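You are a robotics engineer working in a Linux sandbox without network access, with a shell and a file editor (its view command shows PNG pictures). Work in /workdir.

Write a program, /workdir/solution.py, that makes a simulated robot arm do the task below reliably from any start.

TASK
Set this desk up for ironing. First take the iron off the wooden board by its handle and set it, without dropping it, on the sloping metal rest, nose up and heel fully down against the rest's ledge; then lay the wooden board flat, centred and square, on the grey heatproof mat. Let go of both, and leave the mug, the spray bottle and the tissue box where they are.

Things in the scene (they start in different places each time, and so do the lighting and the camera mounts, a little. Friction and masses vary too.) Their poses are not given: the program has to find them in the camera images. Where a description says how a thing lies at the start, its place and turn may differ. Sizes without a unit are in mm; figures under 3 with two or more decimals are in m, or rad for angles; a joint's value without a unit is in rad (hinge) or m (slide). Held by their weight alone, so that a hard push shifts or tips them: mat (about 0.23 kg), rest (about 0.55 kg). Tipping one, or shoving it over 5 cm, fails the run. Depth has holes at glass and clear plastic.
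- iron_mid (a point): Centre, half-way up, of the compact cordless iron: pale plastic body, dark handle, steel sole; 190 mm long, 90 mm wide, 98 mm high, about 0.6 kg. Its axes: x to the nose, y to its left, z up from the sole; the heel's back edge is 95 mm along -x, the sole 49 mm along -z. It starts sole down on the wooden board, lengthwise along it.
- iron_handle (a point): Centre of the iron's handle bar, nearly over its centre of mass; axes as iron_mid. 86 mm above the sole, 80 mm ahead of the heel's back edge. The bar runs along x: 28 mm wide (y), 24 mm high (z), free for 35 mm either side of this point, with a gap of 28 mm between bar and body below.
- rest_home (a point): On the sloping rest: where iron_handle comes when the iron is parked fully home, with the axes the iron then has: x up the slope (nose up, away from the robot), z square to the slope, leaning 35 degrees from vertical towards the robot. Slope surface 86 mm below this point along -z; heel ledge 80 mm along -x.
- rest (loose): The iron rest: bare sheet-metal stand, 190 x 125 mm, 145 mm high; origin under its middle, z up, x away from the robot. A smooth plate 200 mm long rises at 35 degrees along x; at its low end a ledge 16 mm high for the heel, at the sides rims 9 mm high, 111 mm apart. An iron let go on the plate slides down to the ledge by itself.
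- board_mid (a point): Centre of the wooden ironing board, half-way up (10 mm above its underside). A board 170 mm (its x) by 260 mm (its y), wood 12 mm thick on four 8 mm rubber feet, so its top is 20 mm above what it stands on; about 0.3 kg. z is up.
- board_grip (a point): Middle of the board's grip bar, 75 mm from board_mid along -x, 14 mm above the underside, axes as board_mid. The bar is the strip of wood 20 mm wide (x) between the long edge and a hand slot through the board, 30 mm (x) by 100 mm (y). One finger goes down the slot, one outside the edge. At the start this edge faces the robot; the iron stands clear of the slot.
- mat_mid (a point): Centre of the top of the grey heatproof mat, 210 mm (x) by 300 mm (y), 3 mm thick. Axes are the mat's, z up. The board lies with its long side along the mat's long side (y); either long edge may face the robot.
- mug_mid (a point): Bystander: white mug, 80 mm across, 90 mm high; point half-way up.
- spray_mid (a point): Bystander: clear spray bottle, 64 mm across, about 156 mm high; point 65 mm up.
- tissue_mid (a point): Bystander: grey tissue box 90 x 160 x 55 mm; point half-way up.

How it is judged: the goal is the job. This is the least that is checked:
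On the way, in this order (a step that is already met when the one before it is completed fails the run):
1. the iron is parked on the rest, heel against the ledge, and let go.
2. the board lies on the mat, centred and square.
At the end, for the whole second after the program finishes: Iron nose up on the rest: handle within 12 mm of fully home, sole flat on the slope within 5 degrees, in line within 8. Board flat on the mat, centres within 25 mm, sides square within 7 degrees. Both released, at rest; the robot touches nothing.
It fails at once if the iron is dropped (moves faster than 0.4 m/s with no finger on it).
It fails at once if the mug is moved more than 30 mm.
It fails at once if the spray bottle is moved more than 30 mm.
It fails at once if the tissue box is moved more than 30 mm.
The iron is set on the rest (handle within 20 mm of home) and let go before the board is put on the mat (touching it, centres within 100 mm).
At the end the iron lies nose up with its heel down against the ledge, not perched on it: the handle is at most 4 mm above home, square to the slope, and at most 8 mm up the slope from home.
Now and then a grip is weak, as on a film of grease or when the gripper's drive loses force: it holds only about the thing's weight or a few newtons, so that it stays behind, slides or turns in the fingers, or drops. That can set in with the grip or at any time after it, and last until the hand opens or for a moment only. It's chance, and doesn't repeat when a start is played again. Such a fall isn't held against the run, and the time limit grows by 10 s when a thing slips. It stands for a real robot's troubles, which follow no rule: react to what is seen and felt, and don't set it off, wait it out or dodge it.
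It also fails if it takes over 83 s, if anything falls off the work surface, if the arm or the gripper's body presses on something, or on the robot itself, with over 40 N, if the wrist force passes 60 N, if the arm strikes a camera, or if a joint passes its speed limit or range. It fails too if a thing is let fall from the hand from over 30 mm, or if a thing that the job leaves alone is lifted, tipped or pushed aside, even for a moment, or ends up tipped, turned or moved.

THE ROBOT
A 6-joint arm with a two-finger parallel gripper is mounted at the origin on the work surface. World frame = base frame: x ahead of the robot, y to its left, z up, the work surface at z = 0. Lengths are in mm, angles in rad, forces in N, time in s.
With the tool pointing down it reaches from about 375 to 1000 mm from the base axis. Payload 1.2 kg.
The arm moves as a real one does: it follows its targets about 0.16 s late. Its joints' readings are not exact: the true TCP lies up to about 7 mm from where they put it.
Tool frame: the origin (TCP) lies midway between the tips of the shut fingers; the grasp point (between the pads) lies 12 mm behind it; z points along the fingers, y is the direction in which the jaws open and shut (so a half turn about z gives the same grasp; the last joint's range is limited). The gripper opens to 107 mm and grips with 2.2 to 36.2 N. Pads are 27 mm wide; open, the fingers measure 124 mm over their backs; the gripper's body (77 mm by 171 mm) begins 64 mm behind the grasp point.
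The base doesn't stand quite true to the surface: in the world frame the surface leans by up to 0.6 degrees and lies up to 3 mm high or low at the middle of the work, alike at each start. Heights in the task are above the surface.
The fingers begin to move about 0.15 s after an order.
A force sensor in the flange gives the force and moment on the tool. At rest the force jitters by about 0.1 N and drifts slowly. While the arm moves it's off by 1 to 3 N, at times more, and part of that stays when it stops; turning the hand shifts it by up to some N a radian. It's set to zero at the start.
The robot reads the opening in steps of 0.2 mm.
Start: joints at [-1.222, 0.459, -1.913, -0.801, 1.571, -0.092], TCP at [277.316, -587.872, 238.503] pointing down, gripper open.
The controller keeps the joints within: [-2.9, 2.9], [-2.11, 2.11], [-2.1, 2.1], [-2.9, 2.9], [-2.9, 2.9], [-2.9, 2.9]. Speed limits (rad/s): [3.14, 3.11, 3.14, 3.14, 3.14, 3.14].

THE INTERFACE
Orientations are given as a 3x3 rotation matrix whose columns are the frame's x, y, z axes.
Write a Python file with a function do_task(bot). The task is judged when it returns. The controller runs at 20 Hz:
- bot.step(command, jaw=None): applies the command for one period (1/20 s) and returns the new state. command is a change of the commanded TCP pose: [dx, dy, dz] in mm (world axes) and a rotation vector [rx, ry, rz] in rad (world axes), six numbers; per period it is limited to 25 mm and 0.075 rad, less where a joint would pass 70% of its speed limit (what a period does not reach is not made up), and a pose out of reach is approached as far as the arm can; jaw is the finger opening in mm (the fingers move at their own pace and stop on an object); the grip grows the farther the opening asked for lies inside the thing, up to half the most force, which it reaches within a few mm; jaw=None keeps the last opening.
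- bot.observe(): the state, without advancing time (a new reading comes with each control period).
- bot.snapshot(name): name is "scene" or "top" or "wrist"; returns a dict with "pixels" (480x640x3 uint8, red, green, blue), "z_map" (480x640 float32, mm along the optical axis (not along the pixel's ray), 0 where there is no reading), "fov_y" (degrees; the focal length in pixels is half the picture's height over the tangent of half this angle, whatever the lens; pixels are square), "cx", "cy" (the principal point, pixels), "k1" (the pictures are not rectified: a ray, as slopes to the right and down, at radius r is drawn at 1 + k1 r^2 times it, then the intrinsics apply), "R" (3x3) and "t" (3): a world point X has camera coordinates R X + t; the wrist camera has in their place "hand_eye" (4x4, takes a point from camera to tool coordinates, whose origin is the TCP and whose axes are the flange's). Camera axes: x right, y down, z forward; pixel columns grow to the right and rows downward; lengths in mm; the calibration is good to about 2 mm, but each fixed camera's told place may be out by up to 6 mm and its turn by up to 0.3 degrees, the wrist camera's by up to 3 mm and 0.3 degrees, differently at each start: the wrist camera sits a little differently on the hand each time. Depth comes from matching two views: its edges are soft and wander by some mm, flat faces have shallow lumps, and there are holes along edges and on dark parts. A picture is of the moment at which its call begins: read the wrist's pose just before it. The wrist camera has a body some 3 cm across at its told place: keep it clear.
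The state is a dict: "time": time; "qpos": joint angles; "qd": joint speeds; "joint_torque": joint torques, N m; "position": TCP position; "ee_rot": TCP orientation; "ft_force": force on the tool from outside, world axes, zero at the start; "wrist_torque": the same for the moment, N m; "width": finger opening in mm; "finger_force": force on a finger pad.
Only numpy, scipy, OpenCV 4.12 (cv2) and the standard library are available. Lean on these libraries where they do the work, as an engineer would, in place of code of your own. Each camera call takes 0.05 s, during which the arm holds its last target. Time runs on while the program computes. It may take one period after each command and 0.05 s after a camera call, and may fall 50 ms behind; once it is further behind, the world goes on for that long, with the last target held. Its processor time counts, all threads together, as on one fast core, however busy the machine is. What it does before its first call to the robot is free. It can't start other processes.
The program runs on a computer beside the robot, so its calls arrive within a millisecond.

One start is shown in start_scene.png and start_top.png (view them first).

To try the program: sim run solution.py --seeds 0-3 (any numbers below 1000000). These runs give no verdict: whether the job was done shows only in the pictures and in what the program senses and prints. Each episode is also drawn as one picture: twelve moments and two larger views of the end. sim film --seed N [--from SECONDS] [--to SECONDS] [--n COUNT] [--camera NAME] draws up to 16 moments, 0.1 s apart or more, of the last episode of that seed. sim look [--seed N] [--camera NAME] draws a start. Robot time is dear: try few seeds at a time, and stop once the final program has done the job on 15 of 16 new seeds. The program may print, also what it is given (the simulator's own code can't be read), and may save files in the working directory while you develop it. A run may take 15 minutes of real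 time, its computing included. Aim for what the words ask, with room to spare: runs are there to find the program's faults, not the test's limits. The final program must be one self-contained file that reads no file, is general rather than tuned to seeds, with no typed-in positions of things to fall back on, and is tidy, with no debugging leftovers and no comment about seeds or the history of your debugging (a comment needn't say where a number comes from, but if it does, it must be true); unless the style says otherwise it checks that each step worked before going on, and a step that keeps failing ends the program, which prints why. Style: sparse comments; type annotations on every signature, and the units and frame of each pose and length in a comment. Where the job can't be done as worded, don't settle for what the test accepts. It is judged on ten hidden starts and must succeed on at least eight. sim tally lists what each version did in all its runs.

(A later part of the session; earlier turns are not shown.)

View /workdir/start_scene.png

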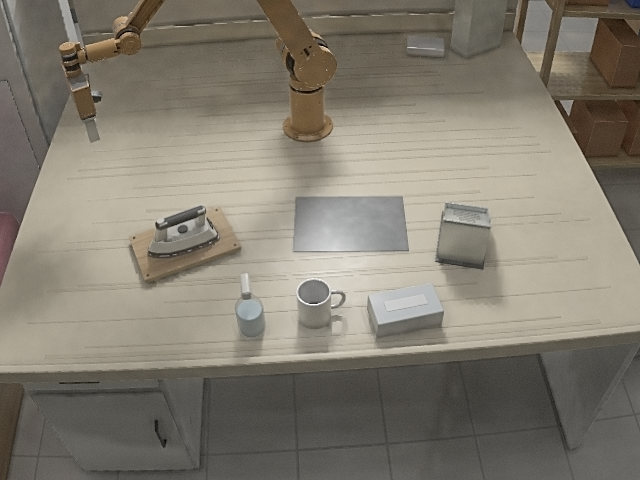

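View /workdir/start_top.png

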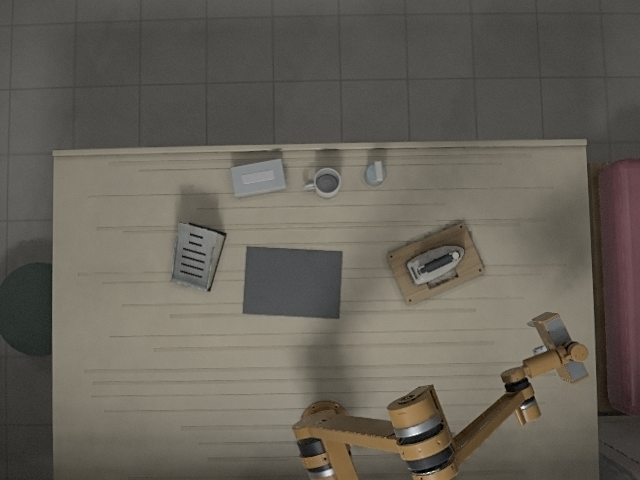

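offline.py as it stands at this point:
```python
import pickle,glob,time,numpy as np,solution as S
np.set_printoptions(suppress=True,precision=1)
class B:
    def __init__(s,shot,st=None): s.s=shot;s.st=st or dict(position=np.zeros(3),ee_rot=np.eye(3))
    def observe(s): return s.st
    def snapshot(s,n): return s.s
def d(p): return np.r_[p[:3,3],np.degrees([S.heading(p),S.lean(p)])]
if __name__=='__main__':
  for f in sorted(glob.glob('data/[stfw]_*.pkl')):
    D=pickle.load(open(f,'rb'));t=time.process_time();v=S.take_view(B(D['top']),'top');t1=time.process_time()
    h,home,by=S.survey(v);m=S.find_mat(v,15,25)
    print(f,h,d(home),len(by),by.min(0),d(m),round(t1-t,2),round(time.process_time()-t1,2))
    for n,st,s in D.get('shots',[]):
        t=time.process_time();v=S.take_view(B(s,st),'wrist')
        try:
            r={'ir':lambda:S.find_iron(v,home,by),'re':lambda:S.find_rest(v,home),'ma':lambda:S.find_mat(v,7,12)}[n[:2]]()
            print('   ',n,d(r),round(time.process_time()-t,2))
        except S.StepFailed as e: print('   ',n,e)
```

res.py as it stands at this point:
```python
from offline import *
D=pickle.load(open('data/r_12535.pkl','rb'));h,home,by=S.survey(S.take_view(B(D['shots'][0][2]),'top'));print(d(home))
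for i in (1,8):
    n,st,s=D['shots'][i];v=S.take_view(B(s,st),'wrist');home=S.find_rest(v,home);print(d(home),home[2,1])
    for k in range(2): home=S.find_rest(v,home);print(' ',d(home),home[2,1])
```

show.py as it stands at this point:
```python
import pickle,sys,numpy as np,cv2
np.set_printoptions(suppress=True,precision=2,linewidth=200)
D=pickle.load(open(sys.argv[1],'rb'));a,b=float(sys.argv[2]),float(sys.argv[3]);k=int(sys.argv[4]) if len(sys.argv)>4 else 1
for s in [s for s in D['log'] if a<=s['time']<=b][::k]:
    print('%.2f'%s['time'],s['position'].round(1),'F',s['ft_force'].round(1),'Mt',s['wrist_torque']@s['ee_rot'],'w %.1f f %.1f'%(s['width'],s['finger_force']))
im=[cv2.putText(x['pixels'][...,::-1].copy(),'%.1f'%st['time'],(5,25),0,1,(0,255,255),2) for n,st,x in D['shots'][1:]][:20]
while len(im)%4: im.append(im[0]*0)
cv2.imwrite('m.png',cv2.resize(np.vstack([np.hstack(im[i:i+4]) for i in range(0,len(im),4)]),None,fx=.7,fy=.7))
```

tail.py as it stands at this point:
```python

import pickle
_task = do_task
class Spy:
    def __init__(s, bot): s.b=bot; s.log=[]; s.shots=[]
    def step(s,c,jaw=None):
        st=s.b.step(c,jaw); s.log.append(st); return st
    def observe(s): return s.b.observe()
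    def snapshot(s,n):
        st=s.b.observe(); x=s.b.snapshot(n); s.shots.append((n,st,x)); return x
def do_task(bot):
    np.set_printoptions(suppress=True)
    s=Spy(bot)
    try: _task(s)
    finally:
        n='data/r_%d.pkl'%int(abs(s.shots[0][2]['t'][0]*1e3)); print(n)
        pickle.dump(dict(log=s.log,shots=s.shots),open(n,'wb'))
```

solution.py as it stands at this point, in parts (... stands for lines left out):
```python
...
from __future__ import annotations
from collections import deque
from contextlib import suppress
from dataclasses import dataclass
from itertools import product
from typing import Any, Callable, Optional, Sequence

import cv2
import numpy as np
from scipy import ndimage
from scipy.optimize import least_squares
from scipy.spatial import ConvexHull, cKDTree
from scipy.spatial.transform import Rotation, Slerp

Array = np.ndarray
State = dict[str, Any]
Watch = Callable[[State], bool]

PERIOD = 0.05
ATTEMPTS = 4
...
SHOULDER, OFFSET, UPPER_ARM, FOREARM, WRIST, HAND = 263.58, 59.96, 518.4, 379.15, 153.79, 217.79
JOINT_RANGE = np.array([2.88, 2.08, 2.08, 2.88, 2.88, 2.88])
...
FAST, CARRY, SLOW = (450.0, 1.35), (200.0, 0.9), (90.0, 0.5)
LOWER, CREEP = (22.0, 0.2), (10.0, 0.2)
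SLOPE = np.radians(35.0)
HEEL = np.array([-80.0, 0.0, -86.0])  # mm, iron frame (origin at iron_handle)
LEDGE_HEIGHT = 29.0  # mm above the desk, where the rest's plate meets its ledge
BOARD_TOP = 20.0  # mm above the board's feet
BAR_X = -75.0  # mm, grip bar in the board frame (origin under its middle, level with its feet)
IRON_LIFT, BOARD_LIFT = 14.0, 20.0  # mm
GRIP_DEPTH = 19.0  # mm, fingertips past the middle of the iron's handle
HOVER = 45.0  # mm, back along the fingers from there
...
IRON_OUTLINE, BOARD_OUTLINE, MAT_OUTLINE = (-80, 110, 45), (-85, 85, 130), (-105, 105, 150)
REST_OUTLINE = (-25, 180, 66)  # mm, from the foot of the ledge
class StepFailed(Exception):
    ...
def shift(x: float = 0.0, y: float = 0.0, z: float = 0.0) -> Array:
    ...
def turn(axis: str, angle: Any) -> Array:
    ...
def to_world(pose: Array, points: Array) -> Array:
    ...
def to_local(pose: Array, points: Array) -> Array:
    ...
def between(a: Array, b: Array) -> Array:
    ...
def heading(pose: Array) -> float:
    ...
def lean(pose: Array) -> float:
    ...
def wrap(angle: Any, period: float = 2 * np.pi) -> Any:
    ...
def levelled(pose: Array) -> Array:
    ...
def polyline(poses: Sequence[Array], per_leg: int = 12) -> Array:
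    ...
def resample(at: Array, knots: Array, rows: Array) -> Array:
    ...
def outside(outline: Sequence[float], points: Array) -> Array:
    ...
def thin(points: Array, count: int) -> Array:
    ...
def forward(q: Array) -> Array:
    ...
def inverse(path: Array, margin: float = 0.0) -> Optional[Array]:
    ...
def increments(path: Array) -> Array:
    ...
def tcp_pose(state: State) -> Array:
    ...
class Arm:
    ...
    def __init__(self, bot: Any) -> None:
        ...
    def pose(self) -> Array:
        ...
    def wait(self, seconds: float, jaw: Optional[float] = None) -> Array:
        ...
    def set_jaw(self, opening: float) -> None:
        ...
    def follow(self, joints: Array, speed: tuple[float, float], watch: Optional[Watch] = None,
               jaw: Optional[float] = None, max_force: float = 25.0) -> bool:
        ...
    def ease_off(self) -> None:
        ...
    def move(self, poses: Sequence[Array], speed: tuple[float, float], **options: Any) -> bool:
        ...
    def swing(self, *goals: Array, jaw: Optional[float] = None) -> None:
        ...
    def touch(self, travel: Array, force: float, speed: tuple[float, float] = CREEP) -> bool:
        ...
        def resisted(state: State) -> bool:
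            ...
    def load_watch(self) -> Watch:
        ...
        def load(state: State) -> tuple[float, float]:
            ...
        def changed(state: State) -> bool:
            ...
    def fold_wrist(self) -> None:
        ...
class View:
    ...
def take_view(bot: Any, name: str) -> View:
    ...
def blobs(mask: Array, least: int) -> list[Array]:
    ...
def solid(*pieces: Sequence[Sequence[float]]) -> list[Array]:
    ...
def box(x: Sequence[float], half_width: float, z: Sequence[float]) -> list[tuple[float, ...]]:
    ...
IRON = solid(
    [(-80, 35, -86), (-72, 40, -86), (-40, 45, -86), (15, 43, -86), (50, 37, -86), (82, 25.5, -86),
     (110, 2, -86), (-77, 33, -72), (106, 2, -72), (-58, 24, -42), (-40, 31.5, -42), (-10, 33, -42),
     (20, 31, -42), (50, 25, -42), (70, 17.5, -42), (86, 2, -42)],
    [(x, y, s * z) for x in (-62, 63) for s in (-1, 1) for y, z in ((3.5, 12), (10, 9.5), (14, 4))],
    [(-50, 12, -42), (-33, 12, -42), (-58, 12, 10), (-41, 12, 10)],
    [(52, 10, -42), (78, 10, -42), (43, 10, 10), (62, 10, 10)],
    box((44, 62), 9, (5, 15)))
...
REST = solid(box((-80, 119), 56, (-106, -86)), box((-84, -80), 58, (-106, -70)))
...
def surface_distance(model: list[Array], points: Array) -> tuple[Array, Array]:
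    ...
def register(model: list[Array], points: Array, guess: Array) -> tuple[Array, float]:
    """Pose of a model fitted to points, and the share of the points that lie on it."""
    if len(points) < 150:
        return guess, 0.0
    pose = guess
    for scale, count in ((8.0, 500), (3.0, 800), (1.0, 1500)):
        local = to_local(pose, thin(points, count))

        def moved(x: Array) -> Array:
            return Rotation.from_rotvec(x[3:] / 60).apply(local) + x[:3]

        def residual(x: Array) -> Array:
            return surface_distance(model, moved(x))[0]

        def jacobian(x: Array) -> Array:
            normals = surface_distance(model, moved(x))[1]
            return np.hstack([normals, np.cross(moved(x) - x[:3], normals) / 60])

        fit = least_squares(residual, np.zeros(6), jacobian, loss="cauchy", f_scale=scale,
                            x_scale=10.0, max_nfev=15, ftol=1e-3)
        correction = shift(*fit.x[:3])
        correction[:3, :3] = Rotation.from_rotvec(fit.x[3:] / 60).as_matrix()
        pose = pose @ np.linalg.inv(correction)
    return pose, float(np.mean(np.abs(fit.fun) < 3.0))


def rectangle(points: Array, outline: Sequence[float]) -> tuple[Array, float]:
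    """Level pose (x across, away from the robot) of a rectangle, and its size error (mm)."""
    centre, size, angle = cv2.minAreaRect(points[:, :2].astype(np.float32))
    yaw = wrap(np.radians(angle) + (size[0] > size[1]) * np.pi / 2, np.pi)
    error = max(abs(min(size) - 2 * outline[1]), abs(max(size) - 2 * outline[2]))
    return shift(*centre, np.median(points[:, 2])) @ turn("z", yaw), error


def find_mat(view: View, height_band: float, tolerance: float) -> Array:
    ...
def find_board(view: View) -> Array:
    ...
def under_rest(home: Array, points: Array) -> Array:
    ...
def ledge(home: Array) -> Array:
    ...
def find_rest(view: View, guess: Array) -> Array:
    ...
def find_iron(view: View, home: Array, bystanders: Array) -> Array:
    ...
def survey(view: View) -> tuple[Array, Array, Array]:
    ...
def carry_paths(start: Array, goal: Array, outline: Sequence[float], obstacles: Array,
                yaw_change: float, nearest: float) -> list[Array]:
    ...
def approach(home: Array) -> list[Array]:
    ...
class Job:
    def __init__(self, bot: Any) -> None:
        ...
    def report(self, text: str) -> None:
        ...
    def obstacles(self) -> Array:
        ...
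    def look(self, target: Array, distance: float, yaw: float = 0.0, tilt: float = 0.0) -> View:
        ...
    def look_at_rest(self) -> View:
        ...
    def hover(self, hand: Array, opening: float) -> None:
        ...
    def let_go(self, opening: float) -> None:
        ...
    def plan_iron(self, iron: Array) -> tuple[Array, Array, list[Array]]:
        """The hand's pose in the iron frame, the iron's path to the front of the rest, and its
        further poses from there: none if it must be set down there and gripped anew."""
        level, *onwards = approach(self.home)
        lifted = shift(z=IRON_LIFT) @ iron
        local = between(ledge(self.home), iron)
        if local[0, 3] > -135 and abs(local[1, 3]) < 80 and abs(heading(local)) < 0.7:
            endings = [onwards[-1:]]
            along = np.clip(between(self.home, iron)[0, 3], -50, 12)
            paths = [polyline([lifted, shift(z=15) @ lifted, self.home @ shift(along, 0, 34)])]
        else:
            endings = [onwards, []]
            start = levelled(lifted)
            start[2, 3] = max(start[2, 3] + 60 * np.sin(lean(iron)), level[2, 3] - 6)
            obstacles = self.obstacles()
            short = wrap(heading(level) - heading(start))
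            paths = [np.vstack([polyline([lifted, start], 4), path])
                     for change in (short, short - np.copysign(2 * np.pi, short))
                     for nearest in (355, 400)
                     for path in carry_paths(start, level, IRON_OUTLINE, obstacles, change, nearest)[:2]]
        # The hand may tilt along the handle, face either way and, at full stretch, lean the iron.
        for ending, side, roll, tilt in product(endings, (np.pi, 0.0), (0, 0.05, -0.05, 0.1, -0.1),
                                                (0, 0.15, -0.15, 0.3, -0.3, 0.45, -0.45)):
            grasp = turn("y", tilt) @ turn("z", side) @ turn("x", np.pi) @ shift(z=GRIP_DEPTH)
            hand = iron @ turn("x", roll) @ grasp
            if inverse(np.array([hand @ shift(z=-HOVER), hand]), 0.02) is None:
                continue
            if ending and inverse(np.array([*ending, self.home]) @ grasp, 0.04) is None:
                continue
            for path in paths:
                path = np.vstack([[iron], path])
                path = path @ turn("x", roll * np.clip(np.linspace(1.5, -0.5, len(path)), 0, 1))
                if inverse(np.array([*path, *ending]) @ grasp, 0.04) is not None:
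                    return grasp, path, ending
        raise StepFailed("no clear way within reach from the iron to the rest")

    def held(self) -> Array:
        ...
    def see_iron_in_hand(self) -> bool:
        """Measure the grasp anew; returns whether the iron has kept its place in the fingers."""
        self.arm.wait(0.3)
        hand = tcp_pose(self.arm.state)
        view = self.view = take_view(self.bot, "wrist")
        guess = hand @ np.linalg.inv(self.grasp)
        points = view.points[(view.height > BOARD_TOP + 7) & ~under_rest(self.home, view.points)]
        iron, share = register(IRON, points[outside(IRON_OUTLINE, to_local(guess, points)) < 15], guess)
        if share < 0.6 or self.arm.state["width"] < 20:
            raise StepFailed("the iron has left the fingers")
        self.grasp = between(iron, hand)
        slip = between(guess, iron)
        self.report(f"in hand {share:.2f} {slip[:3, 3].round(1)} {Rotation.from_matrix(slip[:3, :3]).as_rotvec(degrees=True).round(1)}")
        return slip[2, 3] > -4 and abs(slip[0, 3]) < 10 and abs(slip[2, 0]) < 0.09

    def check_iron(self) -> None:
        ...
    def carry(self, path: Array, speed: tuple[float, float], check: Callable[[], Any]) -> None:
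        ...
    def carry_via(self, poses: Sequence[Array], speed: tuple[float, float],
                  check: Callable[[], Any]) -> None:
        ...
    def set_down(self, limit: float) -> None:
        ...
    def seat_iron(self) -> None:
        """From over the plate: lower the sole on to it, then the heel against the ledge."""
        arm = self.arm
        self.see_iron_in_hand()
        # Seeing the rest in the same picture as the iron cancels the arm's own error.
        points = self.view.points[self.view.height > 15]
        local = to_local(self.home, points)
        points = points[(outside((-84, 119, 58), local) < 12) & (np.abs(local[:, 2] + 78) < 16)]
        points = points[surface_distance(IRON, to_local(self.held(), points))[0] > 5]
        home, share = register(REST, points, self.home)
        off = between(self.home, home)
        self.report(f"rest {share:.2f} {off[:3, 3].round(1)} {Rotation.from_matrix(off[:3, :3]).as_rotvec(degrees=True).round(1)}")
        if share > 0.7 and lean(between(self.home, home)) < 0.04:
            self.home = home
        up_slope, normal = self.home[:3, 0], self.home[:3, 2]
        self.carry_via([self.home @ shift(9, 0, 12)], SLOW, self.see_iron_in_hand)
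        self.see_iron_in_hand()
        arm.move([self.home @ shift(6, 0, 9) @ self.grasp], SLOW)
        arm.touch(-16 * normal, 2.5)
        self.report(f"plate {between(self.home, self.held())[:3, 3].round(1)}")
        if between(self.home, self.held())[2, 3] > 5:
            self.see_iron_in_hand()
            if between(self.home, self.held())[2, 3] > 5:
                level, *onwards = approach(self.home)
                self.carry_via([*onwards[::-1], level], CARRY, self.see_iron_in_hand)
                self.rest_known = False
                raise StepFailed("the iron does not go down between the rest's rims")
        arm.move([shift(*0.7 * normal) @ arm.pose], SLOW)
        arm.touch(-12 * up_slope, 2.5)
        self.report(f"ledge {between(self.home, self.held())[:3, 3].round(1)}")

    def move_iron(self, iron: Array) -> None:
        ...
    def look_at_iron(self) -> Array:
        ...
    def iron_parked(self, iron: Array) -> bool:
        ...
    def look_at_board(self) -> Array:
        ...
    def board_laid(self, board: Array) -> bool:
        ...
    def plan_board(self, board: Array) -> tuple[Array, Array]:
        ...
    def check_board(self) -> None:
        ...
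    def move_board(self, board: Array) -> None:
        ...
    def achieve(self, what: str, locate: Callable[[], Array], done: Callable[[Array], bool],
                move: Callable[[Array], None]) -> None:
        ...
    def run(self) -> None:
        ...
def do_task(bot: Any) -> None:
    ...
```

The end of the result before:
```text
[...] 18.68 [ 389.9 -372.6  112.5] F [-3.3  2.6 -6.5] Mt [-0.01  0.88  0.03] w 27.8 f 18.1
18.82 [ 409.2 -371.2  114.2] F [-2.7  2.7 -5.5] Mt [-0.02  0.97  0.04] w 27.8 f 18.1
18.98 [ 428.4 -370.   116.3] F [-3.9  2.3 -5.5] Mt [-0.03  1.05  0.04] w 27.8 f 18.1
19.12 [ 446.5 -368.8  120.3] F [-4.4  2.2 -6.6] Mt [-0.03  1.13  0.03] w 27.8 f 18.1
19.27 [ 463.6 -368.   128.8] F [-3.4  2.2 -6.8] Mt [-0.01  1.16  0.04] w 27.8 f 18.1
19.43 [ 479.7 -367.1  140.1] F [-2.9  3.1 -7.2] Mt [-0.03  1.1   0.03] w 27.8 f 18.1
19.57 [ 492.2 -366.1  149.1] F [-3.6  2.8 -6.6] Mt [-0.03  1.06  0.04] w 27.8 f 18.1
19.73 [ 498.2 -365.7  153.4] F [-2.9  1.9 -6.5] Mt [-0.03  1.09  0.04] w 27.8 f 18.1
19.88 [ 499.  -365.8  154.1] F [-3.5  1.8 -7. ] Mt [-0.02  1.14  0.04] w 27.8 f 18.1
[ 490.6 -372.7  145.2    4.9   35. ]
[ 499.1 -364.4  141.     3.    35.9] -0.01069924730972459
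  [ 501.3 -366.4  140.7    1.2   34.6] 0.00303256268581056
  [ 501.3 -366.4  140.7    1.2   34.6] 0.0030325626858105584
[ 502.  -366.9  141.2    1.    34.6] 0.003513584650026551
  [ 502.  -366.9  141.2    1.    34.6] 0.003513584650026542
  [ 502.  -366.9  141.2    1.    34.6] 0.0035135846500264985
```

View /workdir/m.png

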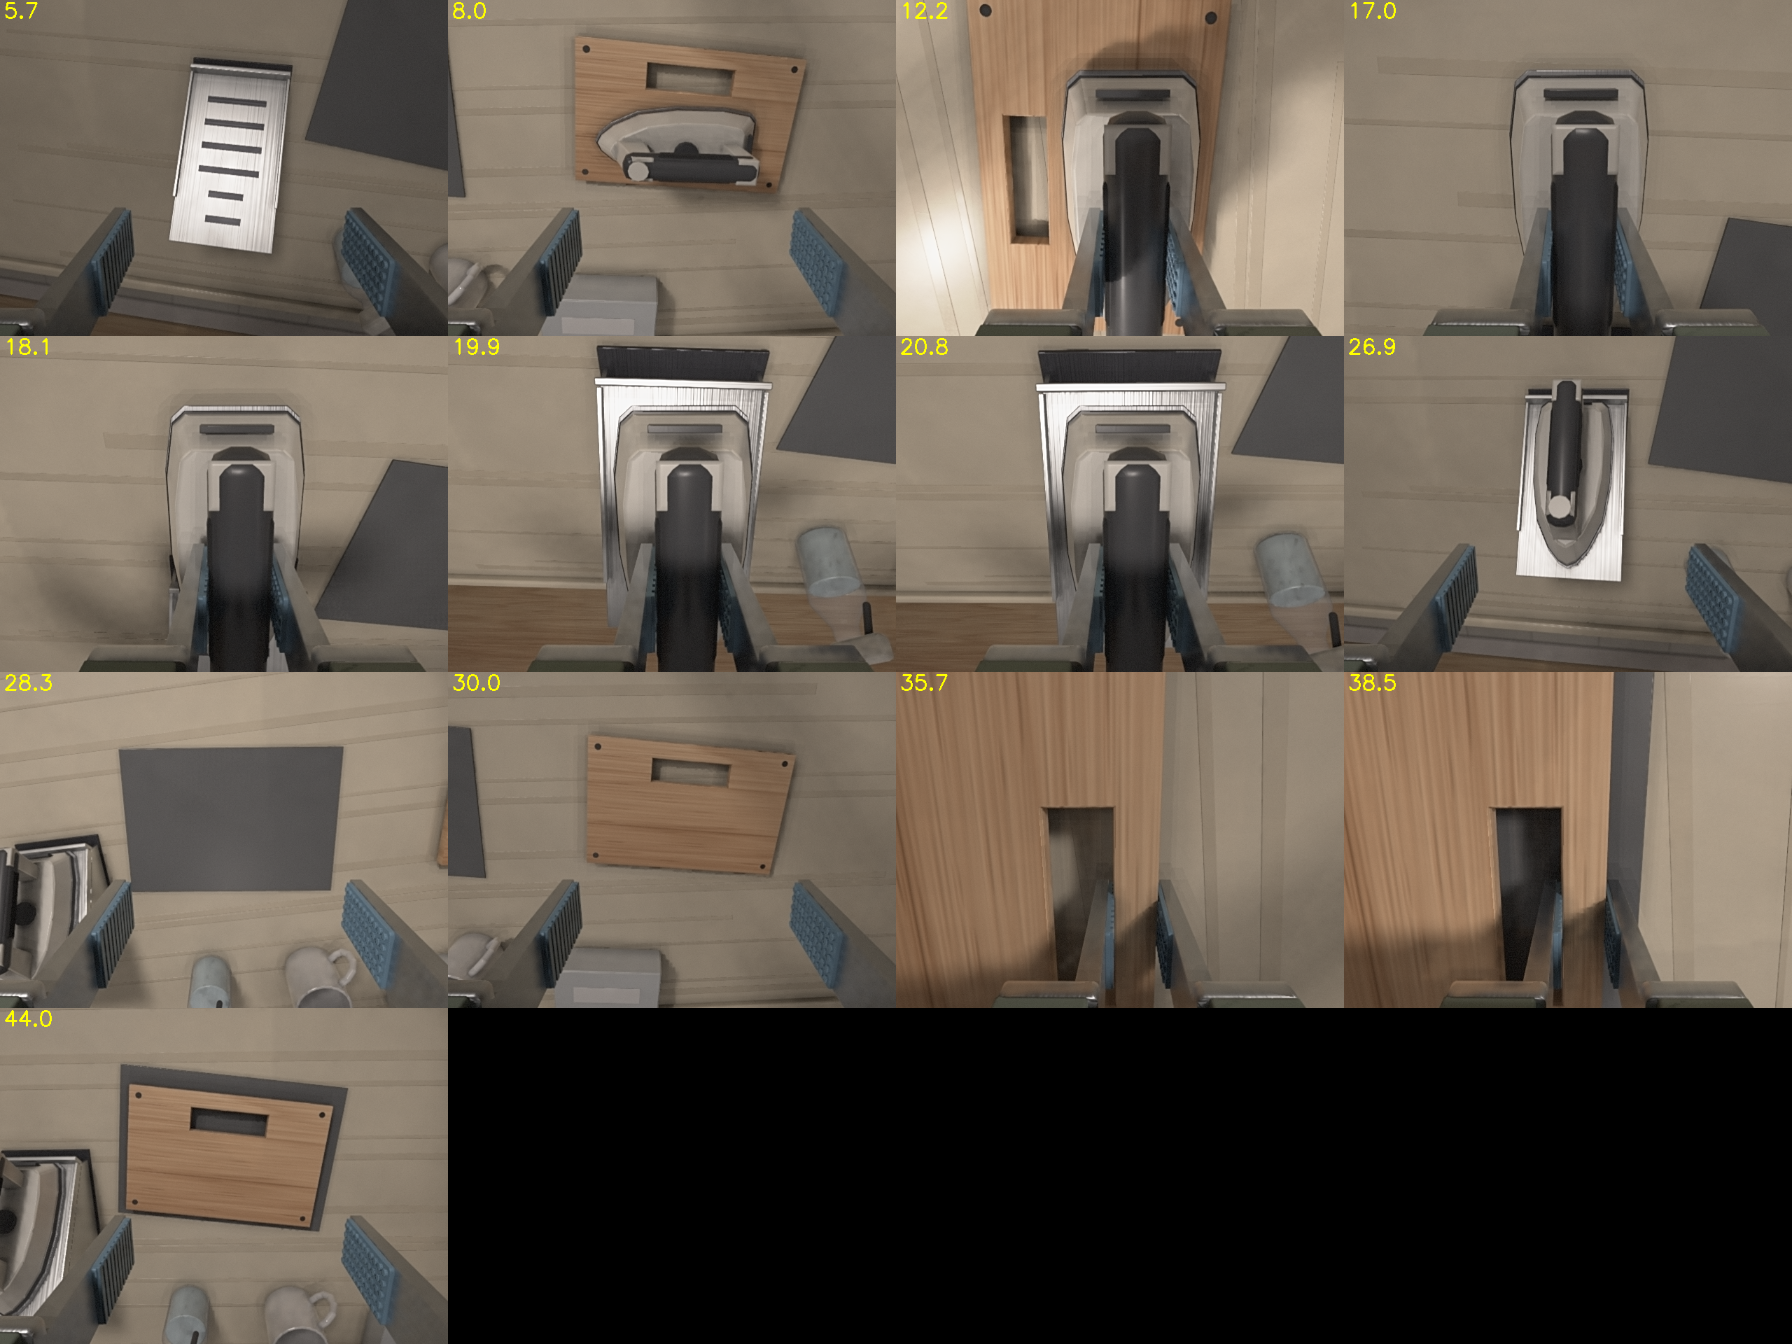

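```bash
cd /workdir; cat > res.py <<'E'
from offline import *
import sys
for f in sorted(glob.glob('data/r_*.pkl')):
    D=pickle.load(open(f,'rb'));h,home,by=S.survey(S.take_view(B(D['shots'][0][2]),'top'));by=by[by[:,0]>690]
    V=[S.take_view(B(s,st),'wrist') for n,st,s in D['shots'][1:4]]
    t=time.process_time();home=S.find_rest(V[0],home);t1=time.process_time();ir=S.find_iron(V[1],home,by);t2=time.process_time()
    g=S.tcp_pose(D['shots'][3][1])@S.shift(z=-19)@S.turn('x',np.pi)@S.turn('z',np.pi);p=V[2].points[V[2].height>27];p=p[S.outside(S.IRON_OUTLINE,S.to_local(g,p))<15];r,sh=S.register(S.IRON,p,g)
    print(f[5:],d(home)-d(S.find_rest(V[0],home)),d(ir),d(S.between(g,r)),round(sh,2),round(t1-t,2),round(t2-t1,2))
E
OMP_NUM_THREADS=1 python3 res.py; python3 show.py data/r_10073.pkl 0 0
python3 - <<'E'
s=open('solution.py').read()
def rep(a,b,new):
    global s
    i=s.index(a);j=s.index(b,i);s=s[:i]+new+s[j:]
rep("    pose = guess\n    for scale","def rectangle",'''    pose, points = guess, thin(points, 1500)
    for scale, count in zip(np.geomspace(10.0, 1.0, 24), np.repeat((500, 1500), (18, 6))):
        local = to_local(pose, points[:count])
        distance, normals = surface_distance(model, local)
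        weight = 1 / np.hypot(1, distance / scale)
        jacobian = np.hstack([normals, np.cross(local, normals) / 60]) * weight[:, None]
        step = np.linalg.solve(jacobian.T @ jacobian + np.eye(6), jacobian.T @ (distance * weight))
        correction = shift(*step[:3])
        correction[:3, :3] = Rotation.from_rotvec(step[3:] / 60).as_matrix()
        pose = pose @ correction
    return pose, float(np.mean(np.abs(distance) < 3.0))


''')
s=s.replace("from scipy.optimize import least_squares\n","")
open('solution.py','w').write(s)
E
OMP_NUM_THREADS=1 python3 res.py
```

View /workdir/m.png

```text
r_10073.pkl [ 0.   0.2  0.  -0.2 -0. ] [ 528.1 -394.7  104.   -94.2    1.6] [ 2.7  3.2  9.5 -0.1  2.5] 0.55 0.04 0.04
r_12535.pkl [-2.2  2.   0.4  1.9  1.2] [520.6 315.3 105.  -93.5   1.3] [4.  1.3 0.4 0.2 0.5] 0.97 0.04 0.04
r_17129.pkl [-0.  -0.1 -0.   0.1 -0. ] [ 578.5 -304.2  103.4   81.1    1.5] [ 2.6 -1.7 -0.5 -0.3  1. ] 0.96 0.05 0.04
r_1807.pkl [ 0.  0.  0. -0.  0.] [ 522.  -350.2  104.  -111.7    1.5] [-2.6  0.5 -0.8  0.7  8.7] 0.99 0.04 0.04
r_20776.pkl [ 0.  -0.1  0.   0.  -0. ] [ 587.2 -379.2  102.4  -92.4    1.6] [ 1.6  0.8 -0.4  0.5  8.5] 0.97 0.05 0.05
r_22380.pkl [ 0. -0.  0.  0.  0.] [543.8 461.  107.4 -89.6   1.3] [ 0.9  1.1 -0.3  0.7  8.6] 0.99 0.07 0.05
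r_25613.pkl [-0.  0.  0.  0.  0.] [510.4 383.8 109.3  92.2   1. ] [-0.7  1.3 -0.2 -0.3  1. ] 0.97 0.04 0.05
r_27376.pkl [ 0.  0.  0. -0.  0.] [ 515.4 -422.8  101.1 -113.3    1.6] [-0.5 -1.6 -0.6  0.4  0.2] 0.97 0.05 0.04
r_34011.pkl [ 0.  0.  0.  0. -0.] [500.8 340.  108.1 -74.2   1.2] [-0.6 -0.6 -0.3  0.4  0.5] 0.97 0.03 0.04
r_364.pkl [0. 0. 0. 0. 0.] [458.  356.6 106.1 -86.7   1.2] [-2.1  1.  -0.1 -0.1  8.7] 0.99 0.05 0.08
r_377.pkl [ 0.  0.  0.  0. -0.] [ 542.1 -240.   100.7  -85.1    1.4] [-1.6  0.4  0.   0.9  0.7] 0.97 0.05 0.04
r_5627.pkl [ 0.  0. -0.  0. -0.] [ 515.7  447.4  108.7 -101.6    1. ] [-4.6 -2.3  0.   0.4  0.6] 0.97 0.04 0.04
r_6011.pkl [ 0.  0.  0.  0. -0.] [ 470.1 -280.2  103.9  -77.2    1.4] [-1.4 -0.5  0.3  0.3  0.8] 0.97 0.04 0.04
r_6683.pkl [ 0.1 -0.2  0.  -0.  -0. ] [ 484.5 -288.9  103.  -119.2    1.7] [0.6 1.9 1.2 0.1 1.5] 0.97 0.03 0.04
r_7645.pkl [ 0.1 -0.   0.1  0.  -0. ] [ 594.3 -219.   104.   -46.1    1.3] [-0.2  1.3 -1.4  0.1  1.3] 0.97 0.04 0.05
r_10073.pkl [ 0. -0.  0.  0. -0.] [ 528.1 -394.7  104.   -94.2    1.6] [3.2 3.1 9.5 0.3 2.6] 0.55 0.05 0.05
r_12535.pkl [-0.   0.1 -0.  -0.1  0. ] [520.6 315.3 105.  -93.5   1.3] [4.  1.3 0.4 0.2 0.5] 0.97 0.03 0.03
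r_17129.pkl [ 0.  -0.1  0.   0.  -0. ] [ 578.5 -304.1  103.4   81.1    1.5] [ 2.5 -1.7 -0.5 -0.3  1. ] 0.97 0.03 0.03
r_1807.pkl [-0.  0.  0.  0.  0.] [ 522.  -350.2  104.  -111.7    1.5] [-2.6  0.4 -0.8  0.7  8.7] 0.99 0.03 0.03
r_20776.pkl [ 0.  -0.1  0.   0.1 -0. ] [ 587.2 -379.2  102.4  -92.4    1.6] [ 1.5  0.8 -0.4  0.5  8.5] 0.97 0.03 0.03
r_22380.pkl [ 0.  0. -0. -0. -0.] [543.8 461.  107.4 -89.7   1.2] [ 0.9  1.1 -0.3  0.7  8.6] 0.99 0.03 0.03
r_25613.pkl [0. 0. 0. 0. 0.] [510.4 383.8 109.3  92.2   1. ] [-0.8  1.3 -0.2 -0.4  1. ] 0.97 0.02 0.03
r_27376.pkl [ 0.  0. -0.  0. -0.] [ 515.4 -422.7  101.1 -113.3    1.6] [-0.5 -1.6 -0.6  0.4  0.2] 0.97 0.03 0.03
r_34011.pkl [ 0.  0.  0. -0. -0.] [500.8 340.  108.1 -74.2   1.2] [-0.7 -0.6 -0.3  0.4  0.5] 0.97 0.03 0.04
r_364.pkl [-0.  0. -0.  0.  0.] [458.  356.6 106.1 -86.7   1.3] [-2.1  1.  -0.1 -0.1  8.7] 0.99 0.04 0.04
r_377.pkl [-0.  0. -0.  0. -0.] [ 542.1 -240.   100.7  -85.1    1.4] [-1.7  0.4  0.   0.9  0.7] 0.97 0.04 0.04
r_5627.pkl [-0.  0. -0.  0.  0.] [ 515.7  447.4  108.7 -101.6    1.1] [-4.7 -2.3  0.   0.4  0.6] 0.97 0.04 0.04
r_6011.pkl [-0.  0.  0.  0.  0.] [ 470.1 -280.2  103.9  -77.2    1.4] [-1.4 -0.5  0.3  0.3  0.8] 0.97 0.03 0.03
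r_6683.pkl [ 0.1 -0.3  0.  -0.1 -0. ] [ 484.5 -288.9  103.  -119.2    1.6] [0.6 1.9 1.2 0.1 1.5] 0.97 0.02 0.03
r_7645.pkl [ 0.1 -0.   0.1  0.  -0. ] [ 594.3 -219.   104.   -46.1    1.3] [-0.2  1.3 -1.4  0.1  1.2] 0.98 0.03 0.03
```

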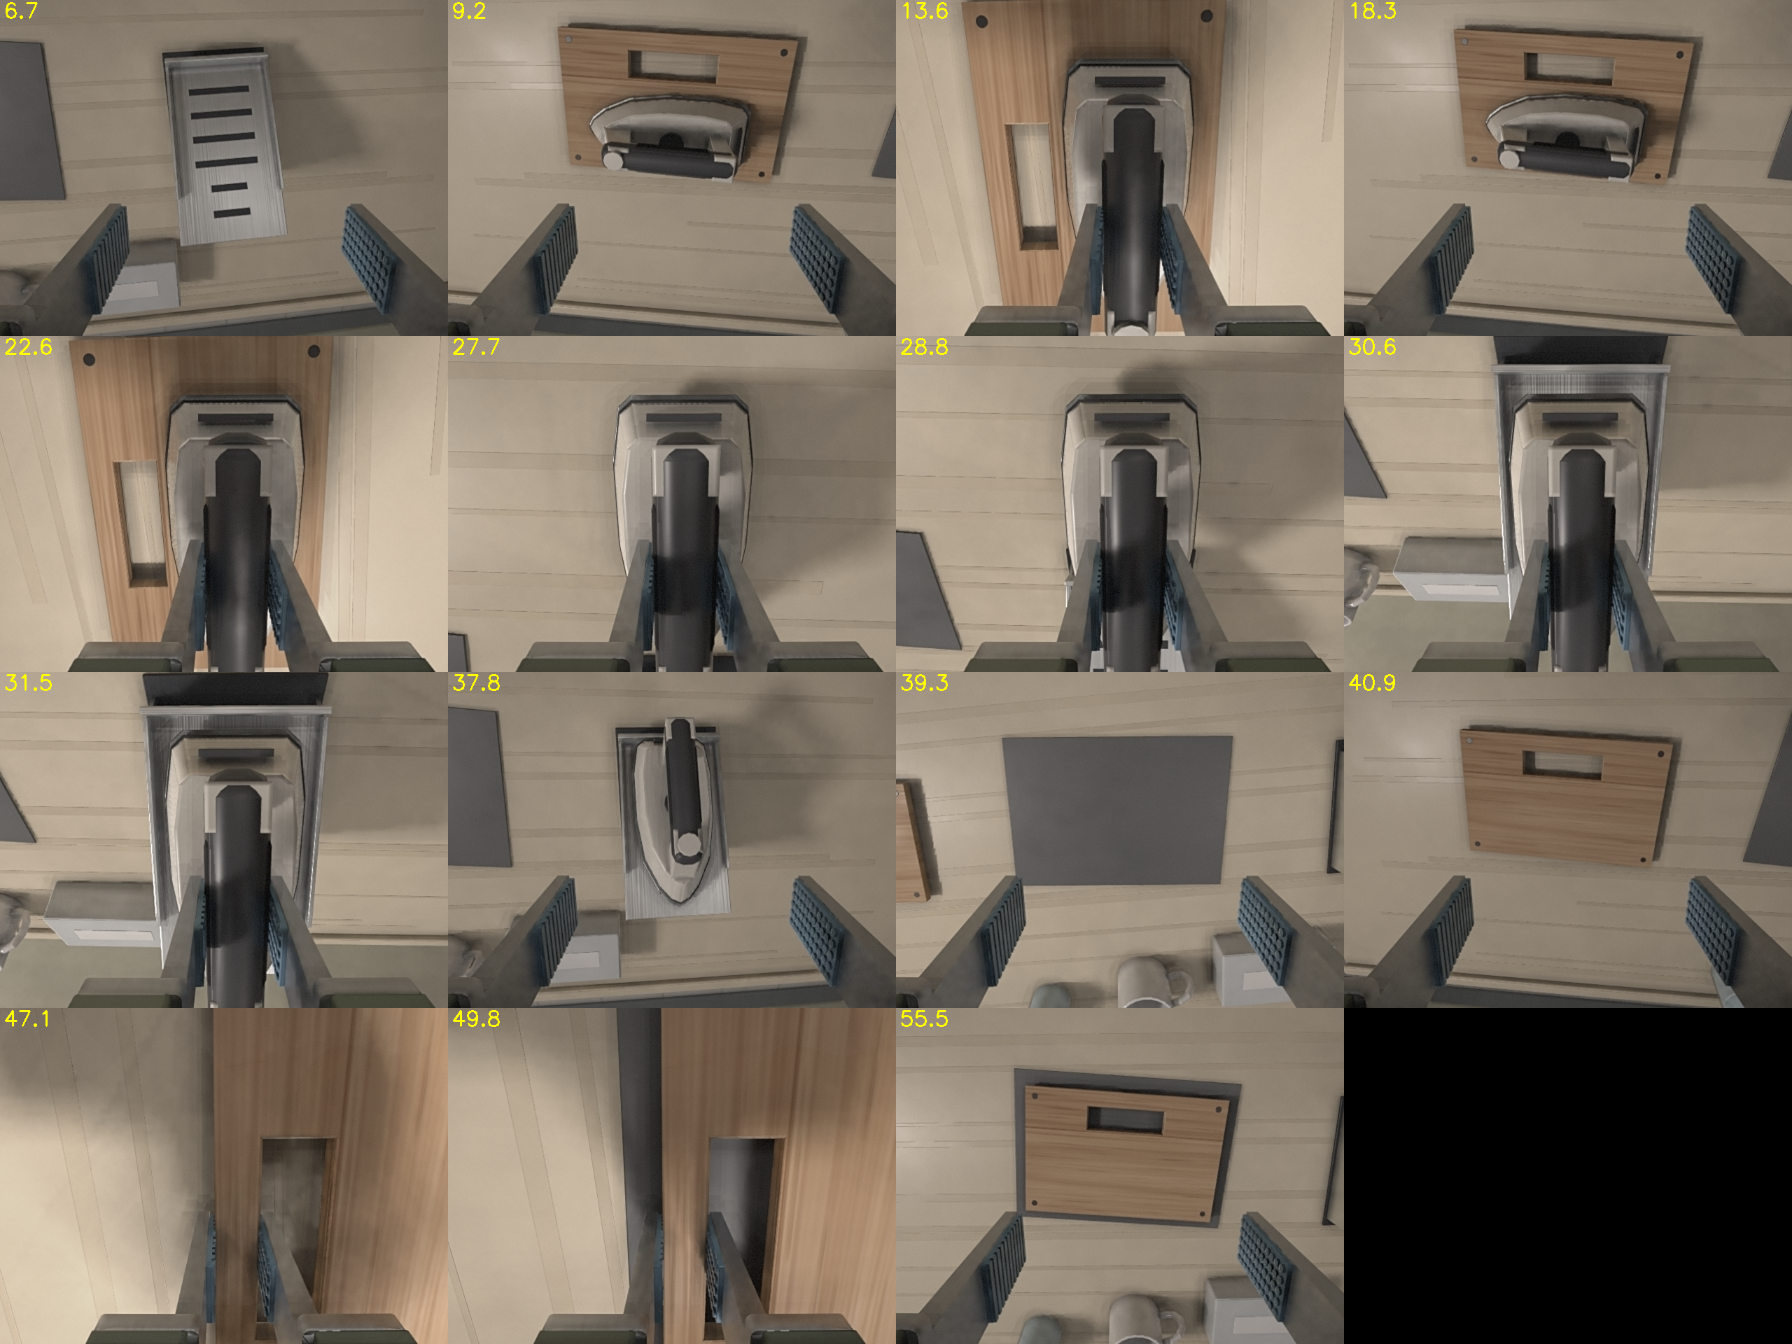

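```bash
cd /workdir; python3 - <<'E'
s=open('solution.py').read()
def rep(a,b,new):
    global s
    i=s.index(a);j=s.index(b,i);s=s[:i]+new+s[j:]
def sub(a,b):
    global s
    assert a in s,a
    s=s.replace(a,b)
rep("        iron, share = register(IRON, points[outside","            raise StepFailed(\"the iron has left",'''        points = points[outside(IRON_OUTLINE, to_local(guess, points)) < 25]
        for sunk, pitch in product((0, -13, -26), (0, 0.35)):
            iron, share = register(IRON, points, shift(z=sunk) @ guess @ turn("y", pitch))
            if share > 0.8:
                break
        if share <= 0.8 or self.arm.state["width"] < 20:
''')
sub("slip[2, 3] > -4 and","abs(slip[2, 3]) < 4 and")
sub("for nearest in (355, 400)","for nearest in (365, 338, 400)")
sub('''        level, *onwards = approach(self.home)
        lifted =''','''        level, *onwards = approach(self.home)
        iron = levelled(iron) if lean(iron) < 0.05 else iron
        lifted =''')
open('solution.py','w').write(s)
s=open('tail.py').read()
s=s.replace("s.shots=[]","s.shots=[]; s.t0=None; s.grips=0; s.weak=False; s.jaw=107").replace("        st=s.b.step(c,jaw)","""        now=s.b.observe()
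        if jaw is not None:
            if jaw<15<=s.jaw:
                s.grips+=1; s.t0=now['time']
            if jaw>15: s.weak=False
            s.jaw=jaw
        if FAULT and s.grips==FAULT[0] and s.t0 and s.jaw<15 and FAULT[1](now,now['time']-s.t0):
            s.weak=True; s.t0=None; print('loosened',now['time'])
        if s.weak: jaw=(27.9 if s.jaw>6 else 19.9) if now['finger_force']>0 else s.jaw
        st=s.b.step(c,jaw)""").replace("import pickle","import pickle\nFAULT=None\n#F")
open('tail.py','w').write(s)
E
OMP_NUM_THREADS=1 python3 plan.py | tail
cat > dev.sh <<'E'
cat solution.py tail.py | sed "s/^#F/FAULT=${2:-None}/" > dev.py; sim run dev.py --seeds $1 | grep -v "desk\|in place\|  mat\|1 run"
E
sh dev.sh 16 "(1,lambda s,t:t>2.3)"; sh dev.sh 17 "(1,lambda s,t:s['ee_rot'][2,2]>-.88 and t>5)"
```

```text
Counter({(3, -1.0, 0.0): 217, (3, -0.99, 0.0): 54, (3, -1.0, 0.05): 8, (3, -0.96, 0.0): 6, (3, -1.0, 0.1): 4, (3, 1.0, 0.0): 4, (0, 1.0, 0.0): 2, (3, 0.99, 0.0): 2, (3, -0.99, 0.05): 2, (3, -0.99, 0.1): 1}) [123.2 142.1 163.4]
seed 16: ran (54.45 s, 0.45 s of it while the program computed)
  peaks (forces smoothed over 0.04 s; joint_speed as a share of its limit): {'wrist_N': 9.53, 'joint_speed': 0.49}
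  printed:
      8.8 s  iron [   2.  -615.   -53.7] 36.3 -64.6
     12.6 s  in hand 0.98 [-0.6 -0.1 -0.2] [-0.2  0.2  0.6]
    loosened 13.6333
     13.9 s  alarm
     14.2 s  in hand 0.97 [-0.1  0.  -4.7] [-0.   4.8 -0.4]
     18.0 s  the iron slid or turned in the fingers
     19.1 s  iron [ -75.7 -415.2  -18. ] 35.9 -47.7
     22.7 s  in hand 0.98 [-1.4 -0.1  0.3] [-0.2  0.2  0.5]
     26.0 s  in hand 0.96 [-0.   0.1 -3.4] [ 0.2  0.  -0.5]
     27.1 s  in hand 0.97 [0.1 0.1 0. ] [-0.1  0.1  0.1]
     29.0 s  in hand 0.98 [-0.  -0.1 -0. ] [-0.2  0.1 -0.1]
     29.0 s  rest 1.00 [-1.5  0.3  2.5] [-0.1  0.1 -0.2]
     29.8 s  in hand 0.98 [ 0.1 -0.   0. ] [ 0.1 -0.  -0. ]
     31.7 s  plate [ 6.1 -0.1  0.2]
     33.3 s  ledge [ 0.5 -0.2  0.9]
     36.1 s  iron [ 1.4 -0.3 -0. ] 0.7 0.2
     39.1 s  board [ 137.9 -331.8   -5.5] 37.9
     44.8 s  board in hand [-0.006  0.004 19.541]
     47.5 s  board in hand [-0.006  0.004 19.6  ]
     53.0 s  board [4.9 3.3 0.1] 0.1
    data/r_15696.pkl
seed 16 drawn, picture: /workdir/pics/film_36_16.png
seed 17: ran (54.62 s, 0.32 s of it while the program computed)
  peaks (forces smoothed over 0.04 s; joint_speed as a share of its limit): {'wrist_N': 9.5, 'joint_speed': 0.43}
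  printed:
      8.0 s  iron [ 76.  739.5 -99.9] 35.8 -89.2
     12.1 s  in hand 0.97 [-2.7 -0.2  0.7] [-0.1  0.1  0.4]
     17.2 s  in hand 0.97 [ 0.3 -0.  -5.5] [ 0.1  0.4 -0.6]
     21.2 s  the iron slid or turned in the fingers
     22.0 s  iron [-179.6    0.3   52.5] 35.1 -1.1
     25.4 s  in hand 0.97 [ 0.8 -0.1  0.8] [0.2 0.5 0.1]
     26.2 s  in hand 0.97 [-0.1  0.   0. ] [ 0. -0. -0.]
     27.3 s  in hand 0.97 [-0.2 -0.1  0. ] [ 0.   0.1 -0. ]
     29.2 s  in hand 0.97 [ 0.  0. -0.] [0.  0.2 0.1]
     29.2 s  rest 1.00 [-2.   1.3 -0. ] [-0.1  0.1 -0.1]
     30.1 s  in hand 0.97 [ 0.2 -0.  -0. ] [-0.1  0.1 -0.2]
     31.9 s  plate [ 6.1 -0.1  0.6]
     33.5 s  ledge [ 0.7 -0.2  1.6]
     36.3 s  iron [1.4 0.8 0.2] 0.6 0.4
     39.4 s  board [-37.4 298.1  -1. ] 6.3
     45.4 s  board in hand [-0.01   0.002 21.196]
     47.6 s  board in hand [-0.01   0.002 21.218]
     53.2 s  board [ 0.8 -0.8 -0.1] -0.6
    data/r_9104.pkl
seed 17 drawn, picture: /workdir/pics/film_37_17.png
```

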